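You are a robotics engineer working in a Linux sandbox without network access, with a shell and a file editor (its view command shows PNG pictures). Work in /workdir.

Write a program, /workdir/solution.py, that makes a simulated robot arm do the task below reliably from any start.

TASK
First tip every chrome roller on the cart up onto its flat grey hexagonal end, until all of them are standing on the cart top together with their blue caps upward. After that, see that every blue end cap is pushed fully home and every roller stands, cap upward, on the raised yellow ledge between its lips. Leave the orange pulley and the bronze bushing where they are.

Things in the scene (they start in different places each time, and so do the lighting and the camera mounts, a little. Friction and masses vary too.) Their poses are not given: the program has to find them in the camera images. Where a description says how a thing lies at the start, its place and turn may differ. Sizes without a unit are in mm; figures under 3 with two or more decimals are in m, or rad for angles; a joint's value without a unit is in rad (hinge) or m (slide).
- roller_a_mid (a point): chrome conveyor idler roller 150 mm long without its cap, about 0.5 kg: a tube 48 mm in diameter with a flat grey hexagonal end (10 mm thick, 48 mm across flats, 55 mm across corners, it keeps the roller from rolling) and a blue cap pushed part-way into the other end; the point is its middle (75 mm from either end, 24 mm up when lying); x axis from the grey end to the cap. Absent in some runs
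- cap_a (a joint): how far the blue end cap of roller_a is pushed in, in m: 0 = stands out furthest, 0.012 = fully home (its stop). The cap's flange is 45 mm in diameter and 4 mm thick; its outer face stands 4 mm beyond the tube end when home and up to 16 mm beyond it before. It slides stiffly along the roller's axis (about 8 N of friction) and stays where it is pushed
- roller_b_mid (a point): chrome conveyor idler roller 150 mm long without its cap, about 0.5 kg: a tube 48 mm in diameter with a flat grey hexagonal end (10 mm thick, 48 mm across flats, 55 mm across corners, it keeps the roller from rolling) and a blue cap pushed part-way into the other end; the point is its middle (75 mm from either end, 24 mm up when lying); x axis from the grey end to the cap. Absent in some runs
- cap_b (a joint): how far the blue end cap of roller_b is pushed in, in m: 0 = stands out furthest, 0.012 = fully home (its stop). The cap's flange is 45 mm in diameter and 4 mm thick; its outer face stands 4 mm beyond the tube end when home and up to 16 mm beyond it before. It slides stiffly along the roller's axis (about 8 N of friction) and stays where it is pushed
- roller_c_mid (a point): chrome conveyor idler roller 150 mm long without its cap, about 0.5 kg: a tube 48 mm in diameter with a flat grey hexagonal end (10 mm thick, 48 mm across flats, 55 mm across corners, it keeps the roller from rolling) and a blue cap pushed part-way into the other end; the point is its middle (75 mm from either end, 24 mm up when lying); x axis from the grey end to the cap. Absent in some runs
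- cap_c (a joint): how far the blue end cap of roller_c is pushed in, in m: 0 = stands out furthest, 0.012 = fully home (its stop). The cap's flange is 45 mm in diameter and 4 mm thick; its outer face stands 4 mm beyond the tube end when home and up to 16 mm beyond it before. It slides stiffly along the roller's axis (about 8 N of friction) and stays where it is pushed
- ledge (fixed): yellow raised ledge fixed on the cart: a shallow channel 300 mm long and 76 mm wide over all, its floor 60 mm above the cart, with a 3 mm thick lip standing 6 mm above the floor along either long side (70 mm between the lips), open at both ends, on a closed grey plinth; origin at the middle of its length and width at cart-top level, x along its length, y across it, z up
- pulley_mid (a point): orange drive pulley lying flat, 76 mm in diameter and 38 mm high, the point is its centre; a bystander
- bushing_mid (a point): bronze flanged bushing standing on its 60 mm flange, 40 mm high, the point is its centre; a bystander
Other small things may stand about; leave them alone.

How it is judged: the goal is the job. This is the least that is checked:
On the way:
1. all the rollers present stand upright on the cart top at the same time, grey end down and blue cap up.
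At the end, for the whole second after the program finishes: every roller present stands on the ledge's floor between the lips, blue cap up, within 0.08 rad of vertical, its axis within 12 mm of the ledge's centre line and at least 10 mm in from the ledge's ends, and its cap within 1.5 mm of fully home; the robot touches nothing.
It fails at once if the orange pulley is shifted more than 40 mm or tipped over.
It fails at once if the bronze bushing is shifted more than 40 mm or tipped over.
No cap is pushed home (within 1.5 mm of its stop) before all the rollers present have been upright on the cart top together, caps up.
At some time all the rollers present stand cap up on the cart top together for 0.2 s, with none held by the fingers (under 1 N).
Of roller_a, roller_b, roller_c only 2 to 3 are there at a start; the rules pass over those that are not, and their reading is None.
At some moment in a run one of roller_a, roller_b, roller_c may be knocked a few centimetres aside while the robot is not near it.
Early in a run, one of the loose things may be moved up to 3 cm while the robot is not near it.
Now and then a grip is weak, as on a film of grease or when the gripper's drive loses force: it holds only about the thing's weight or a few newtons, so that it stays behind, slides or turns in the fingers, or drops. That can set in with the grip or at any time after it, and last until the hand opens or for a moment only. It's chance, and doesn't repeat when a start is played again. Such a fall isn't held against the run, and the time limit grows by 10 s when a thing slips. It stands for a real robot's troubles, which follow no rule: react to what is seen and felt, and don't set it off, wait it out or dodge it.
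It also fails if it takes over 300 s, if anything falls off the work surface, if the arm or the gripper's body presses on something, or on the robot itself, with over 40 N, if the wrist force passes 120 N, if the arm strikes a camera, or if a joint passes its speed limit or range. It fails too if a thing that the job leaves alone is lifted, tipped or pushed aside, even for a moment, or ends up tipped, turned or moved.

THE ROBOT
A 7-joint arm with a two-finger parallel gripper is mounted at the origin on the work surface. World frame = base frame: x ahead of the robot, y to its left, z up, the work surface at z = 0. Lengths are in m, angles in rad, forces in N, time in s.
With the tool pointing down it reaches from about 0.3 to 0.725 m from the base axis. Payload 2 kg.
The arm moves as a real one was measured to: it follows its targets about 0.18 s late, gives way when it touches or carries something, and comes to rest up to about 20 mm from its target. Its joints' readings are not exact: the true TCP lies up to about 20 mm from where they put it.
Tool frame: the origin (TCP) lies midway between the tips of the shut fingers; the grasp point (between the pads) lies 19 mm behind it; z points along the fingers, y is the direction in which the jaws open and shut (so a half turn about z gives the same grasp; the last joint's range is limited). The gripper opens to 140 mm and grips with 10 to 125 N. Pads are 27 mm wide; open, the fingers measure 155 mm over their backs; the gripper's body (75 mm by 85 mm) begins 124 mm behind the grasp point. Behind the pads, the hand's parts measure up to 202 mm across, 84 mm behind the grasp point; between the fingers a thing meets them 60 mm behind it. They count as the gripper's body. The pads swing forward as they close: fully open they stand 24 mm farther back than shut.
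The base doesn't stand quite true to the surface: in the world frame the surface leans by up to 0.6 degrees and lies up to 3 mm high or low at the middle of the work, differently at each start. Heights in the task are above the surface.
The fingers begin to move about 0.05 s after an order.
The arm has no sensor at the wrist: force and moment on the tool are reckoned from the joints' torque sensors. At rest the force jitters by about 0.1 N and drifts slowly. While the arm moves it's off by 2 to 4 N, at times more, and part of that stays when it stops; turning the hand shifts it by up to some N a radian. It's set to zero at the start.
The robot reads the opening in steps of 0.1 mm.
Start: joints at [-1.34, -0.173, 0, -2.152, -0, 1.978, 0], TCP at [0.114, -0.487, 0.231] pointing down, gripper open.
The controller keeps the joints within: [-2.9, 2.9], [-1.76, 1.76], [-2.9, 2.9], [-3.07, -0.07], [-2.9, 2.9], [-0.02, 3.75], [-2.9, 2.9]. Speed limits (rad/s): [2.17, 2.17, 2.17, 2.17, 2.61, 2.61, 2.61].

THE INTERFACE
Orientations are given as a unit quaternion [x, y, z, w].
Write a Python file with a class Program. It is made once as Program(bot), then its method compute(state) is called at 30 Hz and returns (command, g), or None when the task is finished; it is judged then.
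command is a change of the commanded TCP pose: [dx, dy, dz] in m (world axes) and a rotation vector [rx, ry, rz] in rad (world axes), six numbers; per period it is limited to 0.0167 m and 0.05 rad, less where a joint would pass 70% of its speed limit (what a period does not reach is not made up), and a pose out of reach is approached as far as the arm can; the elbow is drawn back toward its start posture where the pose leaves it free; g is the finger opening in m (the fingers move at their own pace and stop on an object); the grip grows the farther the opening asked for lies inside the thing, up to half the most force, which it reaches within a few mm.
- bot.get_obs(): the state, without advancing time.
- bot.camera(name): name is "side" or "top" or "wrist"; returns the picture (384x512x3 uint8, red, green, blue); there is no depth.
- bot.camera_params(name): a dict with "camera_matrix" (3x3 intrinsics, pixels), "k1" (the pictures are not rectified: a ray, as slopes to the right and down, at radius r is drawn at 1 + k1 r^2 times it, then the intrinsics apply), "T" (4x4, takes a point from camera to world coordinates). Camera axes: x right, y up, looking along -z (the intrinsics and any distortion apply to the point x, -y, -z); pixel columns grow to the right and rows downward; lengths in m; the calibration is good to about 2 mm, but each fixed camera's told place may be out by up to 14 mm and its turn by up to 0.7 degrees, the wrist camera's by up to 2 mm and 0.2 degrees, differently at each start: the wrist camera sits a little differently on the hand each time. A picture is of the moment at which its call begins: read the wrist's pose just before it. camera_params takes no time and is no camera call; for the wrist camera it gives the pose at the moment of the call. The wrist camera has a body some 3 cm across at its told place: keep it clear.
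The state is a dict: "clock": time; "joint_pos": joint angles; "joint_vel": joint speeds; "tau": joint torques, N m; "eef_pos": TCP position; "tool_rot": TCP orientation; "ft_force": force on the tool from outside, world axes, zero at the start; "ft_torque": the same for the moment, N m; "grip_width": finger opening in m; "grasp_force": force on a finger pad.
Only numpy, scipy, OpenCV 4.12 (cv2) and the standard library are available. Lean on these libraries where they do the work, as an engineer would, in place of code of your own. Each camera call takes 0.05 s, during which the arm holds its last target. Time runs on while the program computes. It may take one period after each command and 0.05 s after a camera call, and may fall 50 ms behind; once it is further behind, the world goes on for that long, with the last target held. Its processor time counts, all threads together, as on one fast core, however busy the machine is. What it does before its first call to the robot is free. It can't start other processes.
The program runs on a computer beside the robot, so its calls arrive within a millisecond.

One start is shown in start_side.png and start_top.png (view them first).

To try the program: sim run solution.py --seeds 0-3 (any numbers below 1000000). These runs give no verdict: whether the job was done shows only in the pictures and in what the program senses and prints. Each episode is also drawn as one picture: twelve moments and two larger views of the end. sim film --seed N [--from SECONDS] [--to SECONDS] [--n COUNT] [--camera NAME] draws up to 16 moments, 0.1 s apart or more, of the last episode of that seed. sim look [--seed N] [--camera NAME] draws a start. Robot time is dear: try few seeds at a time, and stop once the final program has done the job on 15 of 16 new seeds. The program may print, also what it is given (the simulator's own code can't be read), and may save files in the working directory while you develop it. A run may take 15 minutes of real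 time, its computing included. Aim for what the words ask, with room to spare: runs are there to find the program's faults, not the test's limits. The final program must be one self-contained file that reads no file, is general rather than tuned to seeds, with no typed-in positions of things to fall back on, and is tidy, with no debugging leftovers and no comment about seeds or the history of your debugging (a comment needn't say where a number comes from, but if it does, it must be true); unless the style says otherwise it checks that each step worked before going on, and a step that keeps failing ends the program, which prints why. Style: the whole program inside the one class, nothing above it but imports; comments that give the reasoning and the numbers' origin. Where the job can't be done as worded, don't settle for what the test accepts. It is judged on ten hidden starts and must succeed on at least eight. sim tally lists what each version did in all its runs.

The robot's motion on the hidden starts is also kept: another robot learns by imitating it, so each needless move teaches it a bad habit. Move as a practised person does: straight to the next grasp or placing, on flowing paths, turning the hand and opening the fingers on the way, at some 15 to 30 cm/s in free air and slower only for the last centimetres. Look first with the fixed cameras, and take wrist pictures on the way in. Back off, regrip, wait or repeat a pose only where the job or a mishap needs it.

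View /workdir/start_side.png

View /workdir/start_top.png

```bash
cd /workdir; ls -la; sim --help; sim run --help; sim look --help; sim film --help; nproc; python3 -V
```

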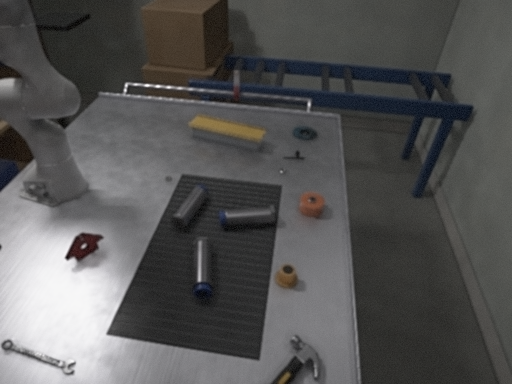

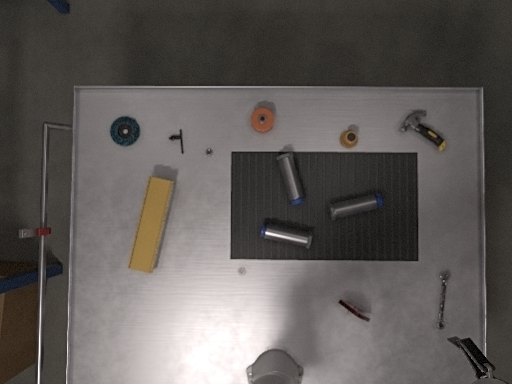

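```text
total 504
drwxr-xr-x  3 agent agent   4096 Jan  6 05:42 .
drwxr-xr-x 23 root  root    4096 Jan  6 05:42 ..
drwxr-xr-x  2 agent agent   4096 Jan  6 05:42 pics
-rw-r--r--  1 agent agent 260337 Jan  1  1970 start_side.png
-rw-r--r--  1 agent agent 241441 Jan  1  1970 start_top.png
usage: sim [-h] {run,look,film,tally} ...

positional arguments:
  {run,look,film,tally}

options:
  -h, --help            show this help message and exit
usage: sim run [-h] [--seeds SEEDS] [--film] program

positional arguments:
  program

options:
  -h, --help     show this help message and exit
  --seeds SEEDS
  --film
usage: sim look [-h] [--seed SEED] [--camera CAMERA]

options:
  -h, --help       show this help message and exit
  --seed SEED
  --camera CAMERA
usage: sim film [-h] [--seed SEED] [--from START] [--to STOP] [--n N]
                [--camera CAMERA]

options:
  -h, --help       show this help message and exit
  --seed SEED
  --from START
  --to STOP
  --n N
  --camera CAMERA
4
Python 3.13.15
```

```bash
cd /workdir; for s in 1 2 3 4 5 6; do sim look --seed $s --camera top; done; sim look --seed 1 --camera wrist; sim look --seed 1; ls pics; python3 -c "import cv2, scipy, numpy; print(cv2.__version__, scipy.__version__, numpy.__version__)"; pip list 2>/dev/null
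```

```text
picture: /workdir/pics/look_1.png
picture: /workdir/pics/look_2.png
picture: /workdir/pics/look_3.png
picture: /workdir/pics/look_4.png
picture: /workdir/pics/look_5.png
picture: /workdir/pics/look_6.png
picture: /workdir/pics/look_7.png
picture: /workdir/pics/look_8.png
look_1.png
look_2.png
look_3.png
look_4.png
look_5.png
look_6.png
look_7.png
look_8.png
4.12.0 1.16.1 2.3.5
```

```bash
cd /workdir; python3 -c "
import cv2,numpy as np
im=[cv2.imread(f'pics/look_{i}.png') for i in range(1,9)]
print([i.shape for i in im])
cv2.imwrite('m.png',np.vstack([np.hstack(im[:3]),np.hstack(im[3:6])]))
"
```

View /workdir/m.png

View /workdir/pics/look_7.png

```text
[(384, 512, 3), (384, 512, 3), (384, 512, 3), (384, 512, 3), (384, 512, 3), (384, 512, 3), (384, 512, 3), (384, 512, 3)]
```

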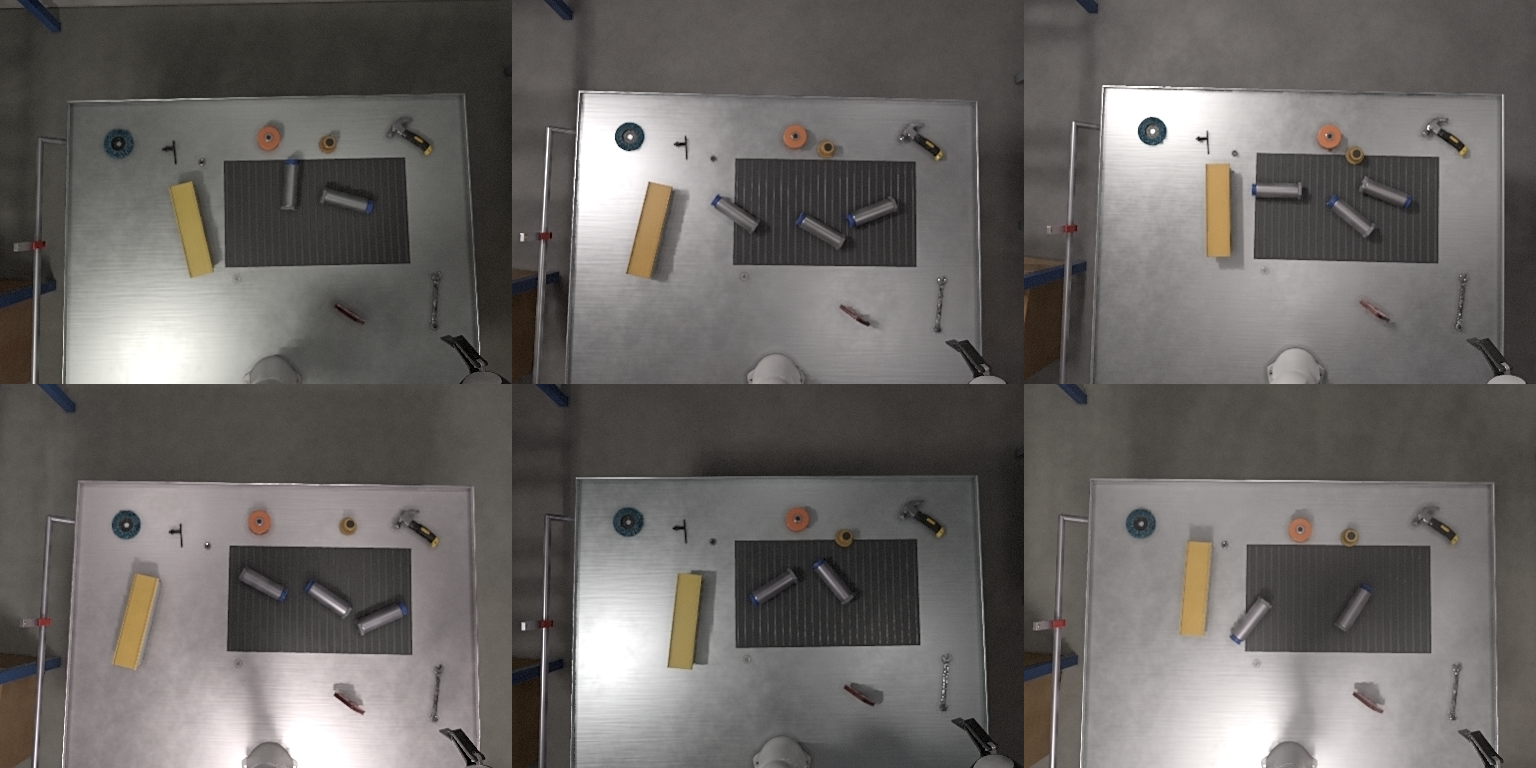

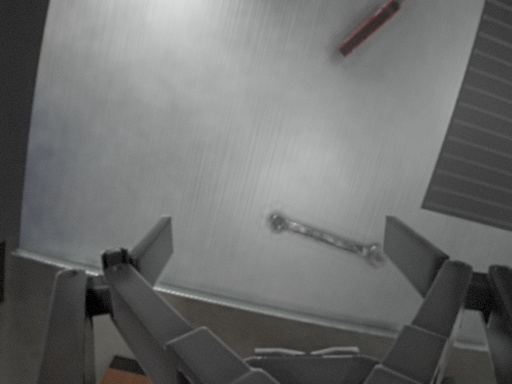

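```bash
cd /workdir; mkdir -p dev data; cat > dev/probe0.py <<'E'
import numpy as np, pickle, time, os
class Program:
    def __init__(s,bot):
        s.bot=bot
    def compute(s,st):
        b=s.bot
        d={'obs':st}
        for n in('top','side','wrist'):
            d[n]=(b.camera_params(n),b.camera(n))
        key=abs(hash(tuple(np.round(np.array(d['top'][0]['T']).ravel(),6))))%100000
        pickle.dump(d,open(f'/workdir/data/start_{key}.pkl','wb'))
        np.set_printoptions(precision=4,suppress=True)
        print(key)
        print(st)
        for n in('top','side','wrist'): print(n,d[n][0])
        return None
E
time sim run dev/probe0.py --seeds 1-2; ls data pics
```

```text
seed 1: ran (1.45 s)
  peaks (forces smoothed over 0.04 s; joint_speed as a share of its limit): {'wrist_N': 0.14, 'joint_speed': 0.0}
  printed:
    257
    {'clock': 0.0, 'joint_pos': array([-1.34  , -0.1675, -0.    , -2.1511,  0.    ,  1.9785, -0.    ]), 'joint_vel': array([-0.0028, -0.0004,  0.0038,  0.003 ,  0.0016,  0.0019,  0.0017]), 'tau': array([  0.2126, -26.4651,   0.0511,  24.2841,   0.6668,   2.6408,
            -0.0283]), 'eef_pos': array([ 0.1143, -0.4865,  0.2286]), 'tool_rot': array([ 0.7838, -0.621 , -0.002 , -0.0016]), 'ft_force': array([0., 0., 0.]), 'ft_torque': array([ 0.0021, -0.0047,  0.0014]), 'grasp_force': 0.0, 'grip_width': 0.139932}
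    top {'camera_matrix': array([[386.3109,   0.    , 260.1021],
           [  0.    , 386.3109, 191.9189],
           [  0.    ,   0.    ,   1.    ]]), 'k1': -0.004843532839979277, 'T': array([[-0.0199,  0.9978, -0.0626,  0.5179],
           [-0.9998, -0.0203, -0.0058,  0.0383],
           [-0.007 ,  0.0624,  0.998 ,  1.2997],
           [ 0.    ,  0.    ,  0.    ,  1.    ]])}
    side {'camera_matrix': array([[362.41  ,   0.    , 246.3518],
           [  0.    , 362.41  , 192.7585],
           [  0.    ,   0.    ,   1.    ]]), 'k1': -0.03754736389230161, 'T': array([[ 0.9901, -0.0642,  0.1246,  0.7502],
           [ 0.1362,  0.6509, -0.7468, -0.8235],
           [-0.0331,  0.7564,  0.6532,  0.7895],
           [ 0.    ,  0.    ,  0.    ,  1.    ]])}
    wrist {'camera_matrix': array([[321.7707,   0.    , 255.4015],
           [  0.    , 321.7707, 189.029 ],
           [  0.    ,   0.    ,   1.    ]]), 'k1': -0.09184426742216671, 'T': array([[ 0.9736, -0.2225, -0.0519,  0.0817],
           [ 0.2284,  0.9485,  0.2194, -0.4177],
           [ 0.0005, -0.2255,  0.9743,  0.4522],
           [ 0.    ,  0.    ,  0.    ,  1.    ]])}
seed 2: ran (1.45 s)
  peaks (forces smoothed over 0.04 s; joint_speed as a share of its limit): {'wrist_N': 0.05, 'joint_speed': 0.0}
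  printed:
    21590
    {'clock': 0.0, 'joint_pos': array([-1.34  , -0.1675,  0.    , -2.1511, -0.    ,  1.9785,  0.    ]), 'joint_vel': array([ 0.0022,  0.0021,  0.0023, -0.0022,  0.0018,  0.0011,  0.0004]), 'tau': array([ -0.0927, -26.3284,  -0.3088,  24.3066,   0.6531,   2.6519,
            -0.0327]), 'eef_pos': array([ 0.1143, -0.4865,  0.2286]), 'tool_rot': array([ 0.7838, -0.621 , -0.002 , -0.0016]), 'ft_force': array([0., 0., 0.]), 'ft_torque': array([ 0.0005,  0.0027, -0.0015]), 'grasp_force': 0.0, 'grip_width': 0.139932}
    top {'camera_matrix': array([[386.3109,   0.    , 260.1021],
           [  0.    , 386.3109, 191.9189],
           [  0.    ,   0.    ,   1.    ]]), 'k1': -0.004843532839979277, 'T': array([[ 0.0133,  0.9973, -0.0721,  0.5233],
           [-0.9998,  0.0143,  0.0138,  0.0416],
           [ 0.0148,  0.0719,  0.9973,  1.3128],
           [ 0.    ,  0.    ,  0.    ,  1.    ]])}
    side {'camera_matrix': array([[362.41  ,   0.    , 246.3518],
           [  0.    , 362.41  , 192.7585],
           [  0.    ,   0.    ,   1.    ]]), 'k1': -0.03754736389230161, 'T': array([[ 0.988 , -0.1162,  0.1013,  0.7407],
           [ 0.153 ,  0.6576, -0.7376, -0.8207],
           [ 0.0191,  0.7443,  0.6676,  0.8073],
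           [ 0.    ,  0.    ,  0.    ,  1.    ]])}
    wrist {'camera_matrix': array([[321.7707,   0.    , 255.4015],
           [  0.    , 321.7707, 189.029 ],
           [  0.    ,   0.    ,   1.    ]]), 'k1': -0.09184426742216671, 'T': array([[ 0.9736, -0.2225, -0.0519,  0.0817],
           [ 0.2284,  0.9485,  0.2194, -0.4177],
           [ 0.0005, -0.2254,  0.9743,  0.4522],
           [ 0.    ,  0.    ,  0.    ,  1.    ]])}
2 run
data:
start_21590.pkl
start_257.pkl

pics:
look_1.png
look_2.png
look_3.png
look_4.png
look_5.png
look_6.png
look_7.png
look_8.png

real	0m5.404s
user	0m0.024s
sys	0m0.015s
```

```bash
cd /workdir; cat > dev/fk.py <<'E'
import numpy as np, pickle
from scipy.spatial.transform import Rotation as Ro
np.set_printoptions(precision=4,suppress=True)
DH=[(0,.333,0),(0,0,-1),(0,.316,1),(.0825,0,1),(-.0825,.384,-1),(0,0,1),(.088,0,1)]
def fk(q):
    T=np.eye(4)
    for (a,d,s),t in zip(DH,q):
        ca,sa=(1,0) if s==0 else (0,s)
        c,n=np.cos(t),np.sin(t)
        T=T@np.array([[c,-n,0,a],[n*ca,c*ca,-sa,-d*sa],[n*sa,c*sa,ca,d*ca],[0,0,0,1]])
    return T
d=pickle.load(open('data/start_257.pkl','rb'));o=d['obs']
E=np.eye(4);E[:3,:3]=Ro.from_quat(o['tool_rot']).as_matrix();E[:3,3]=o['eef_pos']
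print(E);print(np.linalg.inv(fk(o['joint_pos']))@E);print(np.linalg.inv(E)@d['wrist'][0]['T'])
E
python3 dev/fk.py
```

```text
[[ 0.2288 -0.9735 -0.0011  0.1143]
 [-0.9735 -0.2288  0.0049 -0.4865]
 [-0.005  -0.     -1.      0.2286]
 [ 0.      0.      0.      1.    ]]
[[ 1.     -0.     -0.      0.    ]
 [ 0.      1.     -0.     -0.    ]
 [ 0.      0.      1.      0.3509]
 [ 0.      0.      0.      1.    ]]
[[ 0.0003 -0.9731 -0.2303 -0.0756]
 [-1.     -0.0004  0.0004  0.0161]
 [-0.0005  0.2303 -0.9731 -0.2232]
 [ 0.      0.      0.      1.    ]]
```

```bash
cd /workdir; python3 -c "
import cv2,numpy as np
im=[cv2.resize(cv2.imread(f'pics/look_{i}.png')[110:290,110:430],None,fx=3,fy=3,interpolation=cv2.INTER_CUBIC) for i in range(1,7)]
cv2.imwrite('m.png',np.vstack([np.hstack(im[:2]),np.hstack(im[2:4]),np.hstack(im[4:])]))
"
```

View /workdir/m.png

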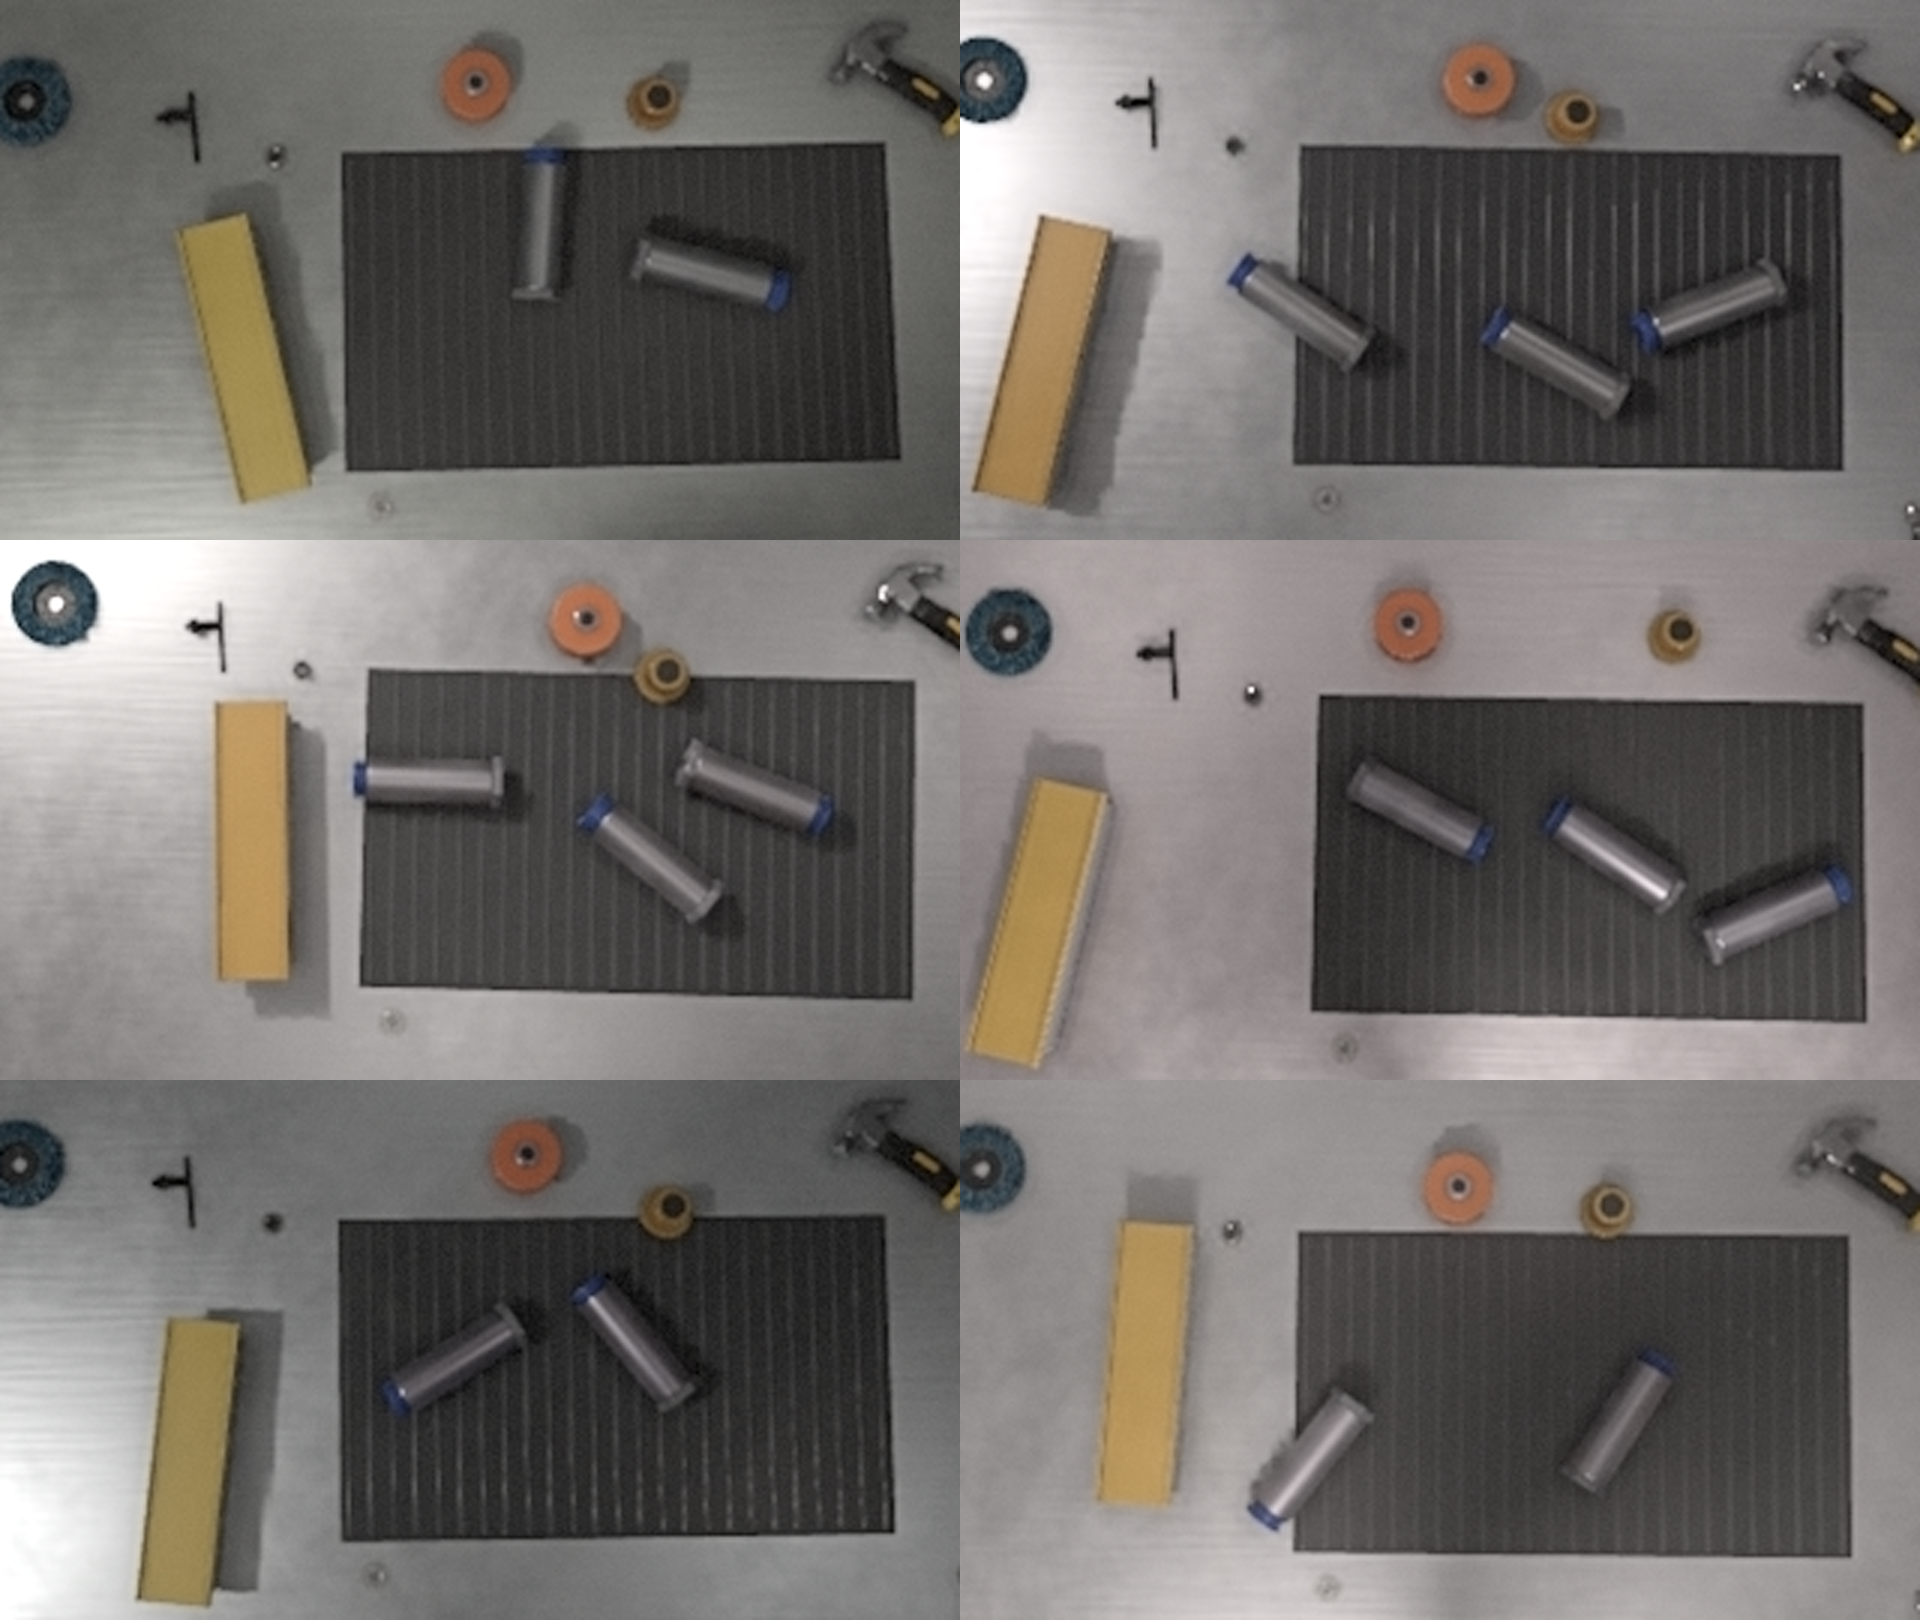

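```bash
cd /workdir; sed -i '/print(st)/d;/print(n,d/d' dev/probe0.py; mv data/start_257.pkl data/s1.pkl; mv data/start_21590.pkl data/s2.pkl
sim run dev/probe0.py --seeds 3-16 > o.txt; python3 - <<'E'
import re,os
t=open('o.txt').read()
for s,k in re.findall(r'seed (\d+):.*?printed:\s+(\d+)',t,re.S): os.rename(f'data/start_{k}.pkl',f'data/s{s}.pkl')
import pickle,numpy as np,cv2
d=pickle.load(open('data/s2.pkl','rb'));p,im=d['top']
for uv in [(801-512,218),(843-512,243),(716-512,200),(757-512,229),(652-512,230)]:
    n=cv2.undistortPoints(np.array([[uv]],float),p['camera_matrix'],np.array([p['k1'],0,0,0]))[0,0]
    r=p['T'][:3,:3]@[n[0],-n[1],-1];c=p['T'][:3,3];print(c+r*(.024-c[2])/r[2])
E
ls data
```

```text
[ 0.53063121 -0.07365289  0.024     ]
[ 0.44958571 -0.21406416  0.024     ]
[0.58670201 0.21046242 0.024     ]
[0.49223685 0.07232167 0.024     ]
[0.48439681 0.41945016 0.024     ]
s1.pkl
s10.pkl
s11.pkl
s12.pkl
s13.pkl
s14.pkl
s15.pkl
s16.pkl
s2.pkl
s3.pkl
s4.pkl
s5.pkl
s6.pkl
s7.pkl
s8.pkl
s9.pkl
```

```bash
cd /workdir; cat > dev/probe1.py <<'E'
import numpy as np, pickle
from scipy.spatial.transform import Rotation as Ro
class Program:
    def __init__(s,bot):
        s.bot=bot; s.gen=s.run(); s.log=[]; s.pics=[]
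    def compute(s,st):
        s.st=st
        return next(s.gen,None)
    def snap(s):
        o=s.bot.get_obs(); p=s.bot.camera_params('wrist'); s.pics.append((o,p,s.bot.camera('wrist'),s.bot.get_obs()['clock']))
    def go(s,p,R,T,g,hold=1.0,snap=()):
        p0,R0=s.p.copy(),s.R; w=(R*R0.inv()).as_rotvec(); n=int(T*30)
        for i in range(1,n+int(hold*30)+1):
            u=min(1,i/n);u=u**3*(10-15*u+6*u*u)
            pn=p0+u*(p-p0);Rn=Ro.from_rotvec(u*w)*R0
            c=np.r_[pn-s.p,(Rn*s.R.inv()).as_rotvec()]
            s.log.append((s.st,s.p,s.R.as_quat()))
            s.p,s.R=pn,Rn
            if i in snap: s.snap()
            yield c,g
        s.snap()
    def run(s):
        s.p=np.array(s.st['eef_pos']);s.R=Ro.from_quat(s.st['tool_rot'])
        def ori(yaw,t): return Ro.from_euler('z',yaw)*Ro.from_euler('y',t)*Ro.from_euler('x',np.pi)
        mid=np.array([.487,-.149,.024]);yaw=np.arctan2(.14,.081)
        R=ori(yaw,.7); z=R.apply([0,0,1])
        yield from s.go(mid-.22*z,R,3.2,.1)
        yield from s.go(mid-.08*z,R,1.2,.1,snap=(15,22))
        R=ori(yaw-np.pi,-.7)
        yield from s.go(mid-.2*z,ori(yaw-1.57,0),2.2,.1)
        yield from s.go(mid-.1*z,R,2.2,.05)
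        yield from s.go(np.array([.5,0.05,.24]),ori(0,0),3,0.0)
        yield from s.go(np.array([.48,.41,.24]),ori(0,0),2,0.048,snap=(40,))
        for d in ([.005,0,0],[0,.005,0],[0,0,-.005],[-.01,-.01,0]):
            yield from s.go(s.p+d,s.R,.3,.048,hold=.6)
        yield from s.go(s.p+[0,0,-.06],s.R,2.5,.048,hold=.6)
        pickle.dump((s.log,s.pics),open('/workdir/data/probe1.pkl','wb'))
E
time sim run dev/probe1.py --seeds 2
cat > dev/plot.py <<'E'
import numpy as np,cv2
def plot(t,rows,fn,W=1600,H=220):
    out=[]
    for name,Y in rows:
        Y=np.asarray(Y,float).reshape(len(t),-1);im=np.full((H,W,3),255,np.uint8)
        lo,hi=np.nanmin(Y),np.nanmax(Y);hi+=1e-9
        X=((t-t[0])/(t[-1]-t[0])*(W-70)+60)
        f=lambda y:H-10-(y-lo)/(hi-lo)*(H-20)
        for v in np.linspace(lo,hi,5): cv2.line(im,(60,int(f(v))),(W,int(f(v))),(225,)*3);cv2.putText(im,'%.3g'%v,(0,int(f(v))+4),0,.4,(0,0,0))
        if lo<0<hi: cv2.line(im,(60,int(f(0))),(W,int(f(0))),(120,)*3)
        for s in range(int(t[0])+1,int(t[-1])+1,1 if t[-1]-t[0]<45 else 5):
            x=int(np.interp(s,t,X));cv2.line(im,(x,0),(x,H),(225,)*3);cv2.putText(im,str(s),(x,H-1),0,.35,(0,0,0))
        for k in range(Y.shape[1]): cv2.polylines(im,[np.c_[X,f(Y[:,k])].astype(np.int32)],False,[(0,0,220),(0,160,0),(220,0,0),(0,0,0),(200,0,200),(0,170,200),(170,170,0)][k],1,cv2.LINE_AA)
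        cv2.putText(im,name,(70,14),0,.5,(0,0,0));out.append(im)
    cv2.imwrite(fn,np.vstack(out))
E
python3 - <<'E'
import sys;sys.path.insert(0,'dev')
from plot import *
import pickle
from scipy.spatial.transform import Rotation as Ro
L,P=pickle.load(open('data/probe1.pkl','rb'))
t=np.array([l[0]['clock'] for l in L]);g=lambda k:np.array([l[0][k] for l in L])
c=np.array([l[1] for l in L])
plot(t,[('cmd',c),('err mm',np.clip(1e3*(g('eef_pos')-c),-25,25)),('rot err',np.clip((Ro.from_quat(g('tool_rot'))*Ro.from_quat([l[2] for l in L]).inv()).as_rotvec(),-.08,.08)),('F',g('ft_force')),('q',g('joint_pos')),('w',g('grip_width'))],'m.png')
ims=[p[2][...,::-1] for p in P[:9]];cv2.imwrite('m2.png',np.vstack([np.hstack(ims[i:i+3]) for i in(0,3,6)]))
print([(p[0]['clock'],p[3]) for p in P]);print(np.unique(np.round(np.diff(t),3),return_counts=True))
E
```

View /workdir/m.png

View /workdir/m2.png

```text
seed 2: ran (28.5 s)
  peaks (forces smoothed over 0.04 s; joint_speed as a share of its limit): {'wrist_N': 1.61, 'joint_speed': 0.7}
seed 2 drawn, picture: /workdir/pics/film_17_2.png
1 run
[(4.2, 4.25), (4.7167, 4.7667), (5.0, 5.05), (6.55, 6.6), (9.8, 9.85), (13.05, 13.1), (17.1, 17.15), (18.45, 18.5), (20.2, 20.25), (21.15, 21.2), (22.1, 22.15), (23.05, 23.1), (24.0, 24.05), (27.15, 27.2)]
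(array([0.033, 0.083]), array([781,  13]))

real	0m40.576s
user	0m0.035s
sys	0m0.005s
```

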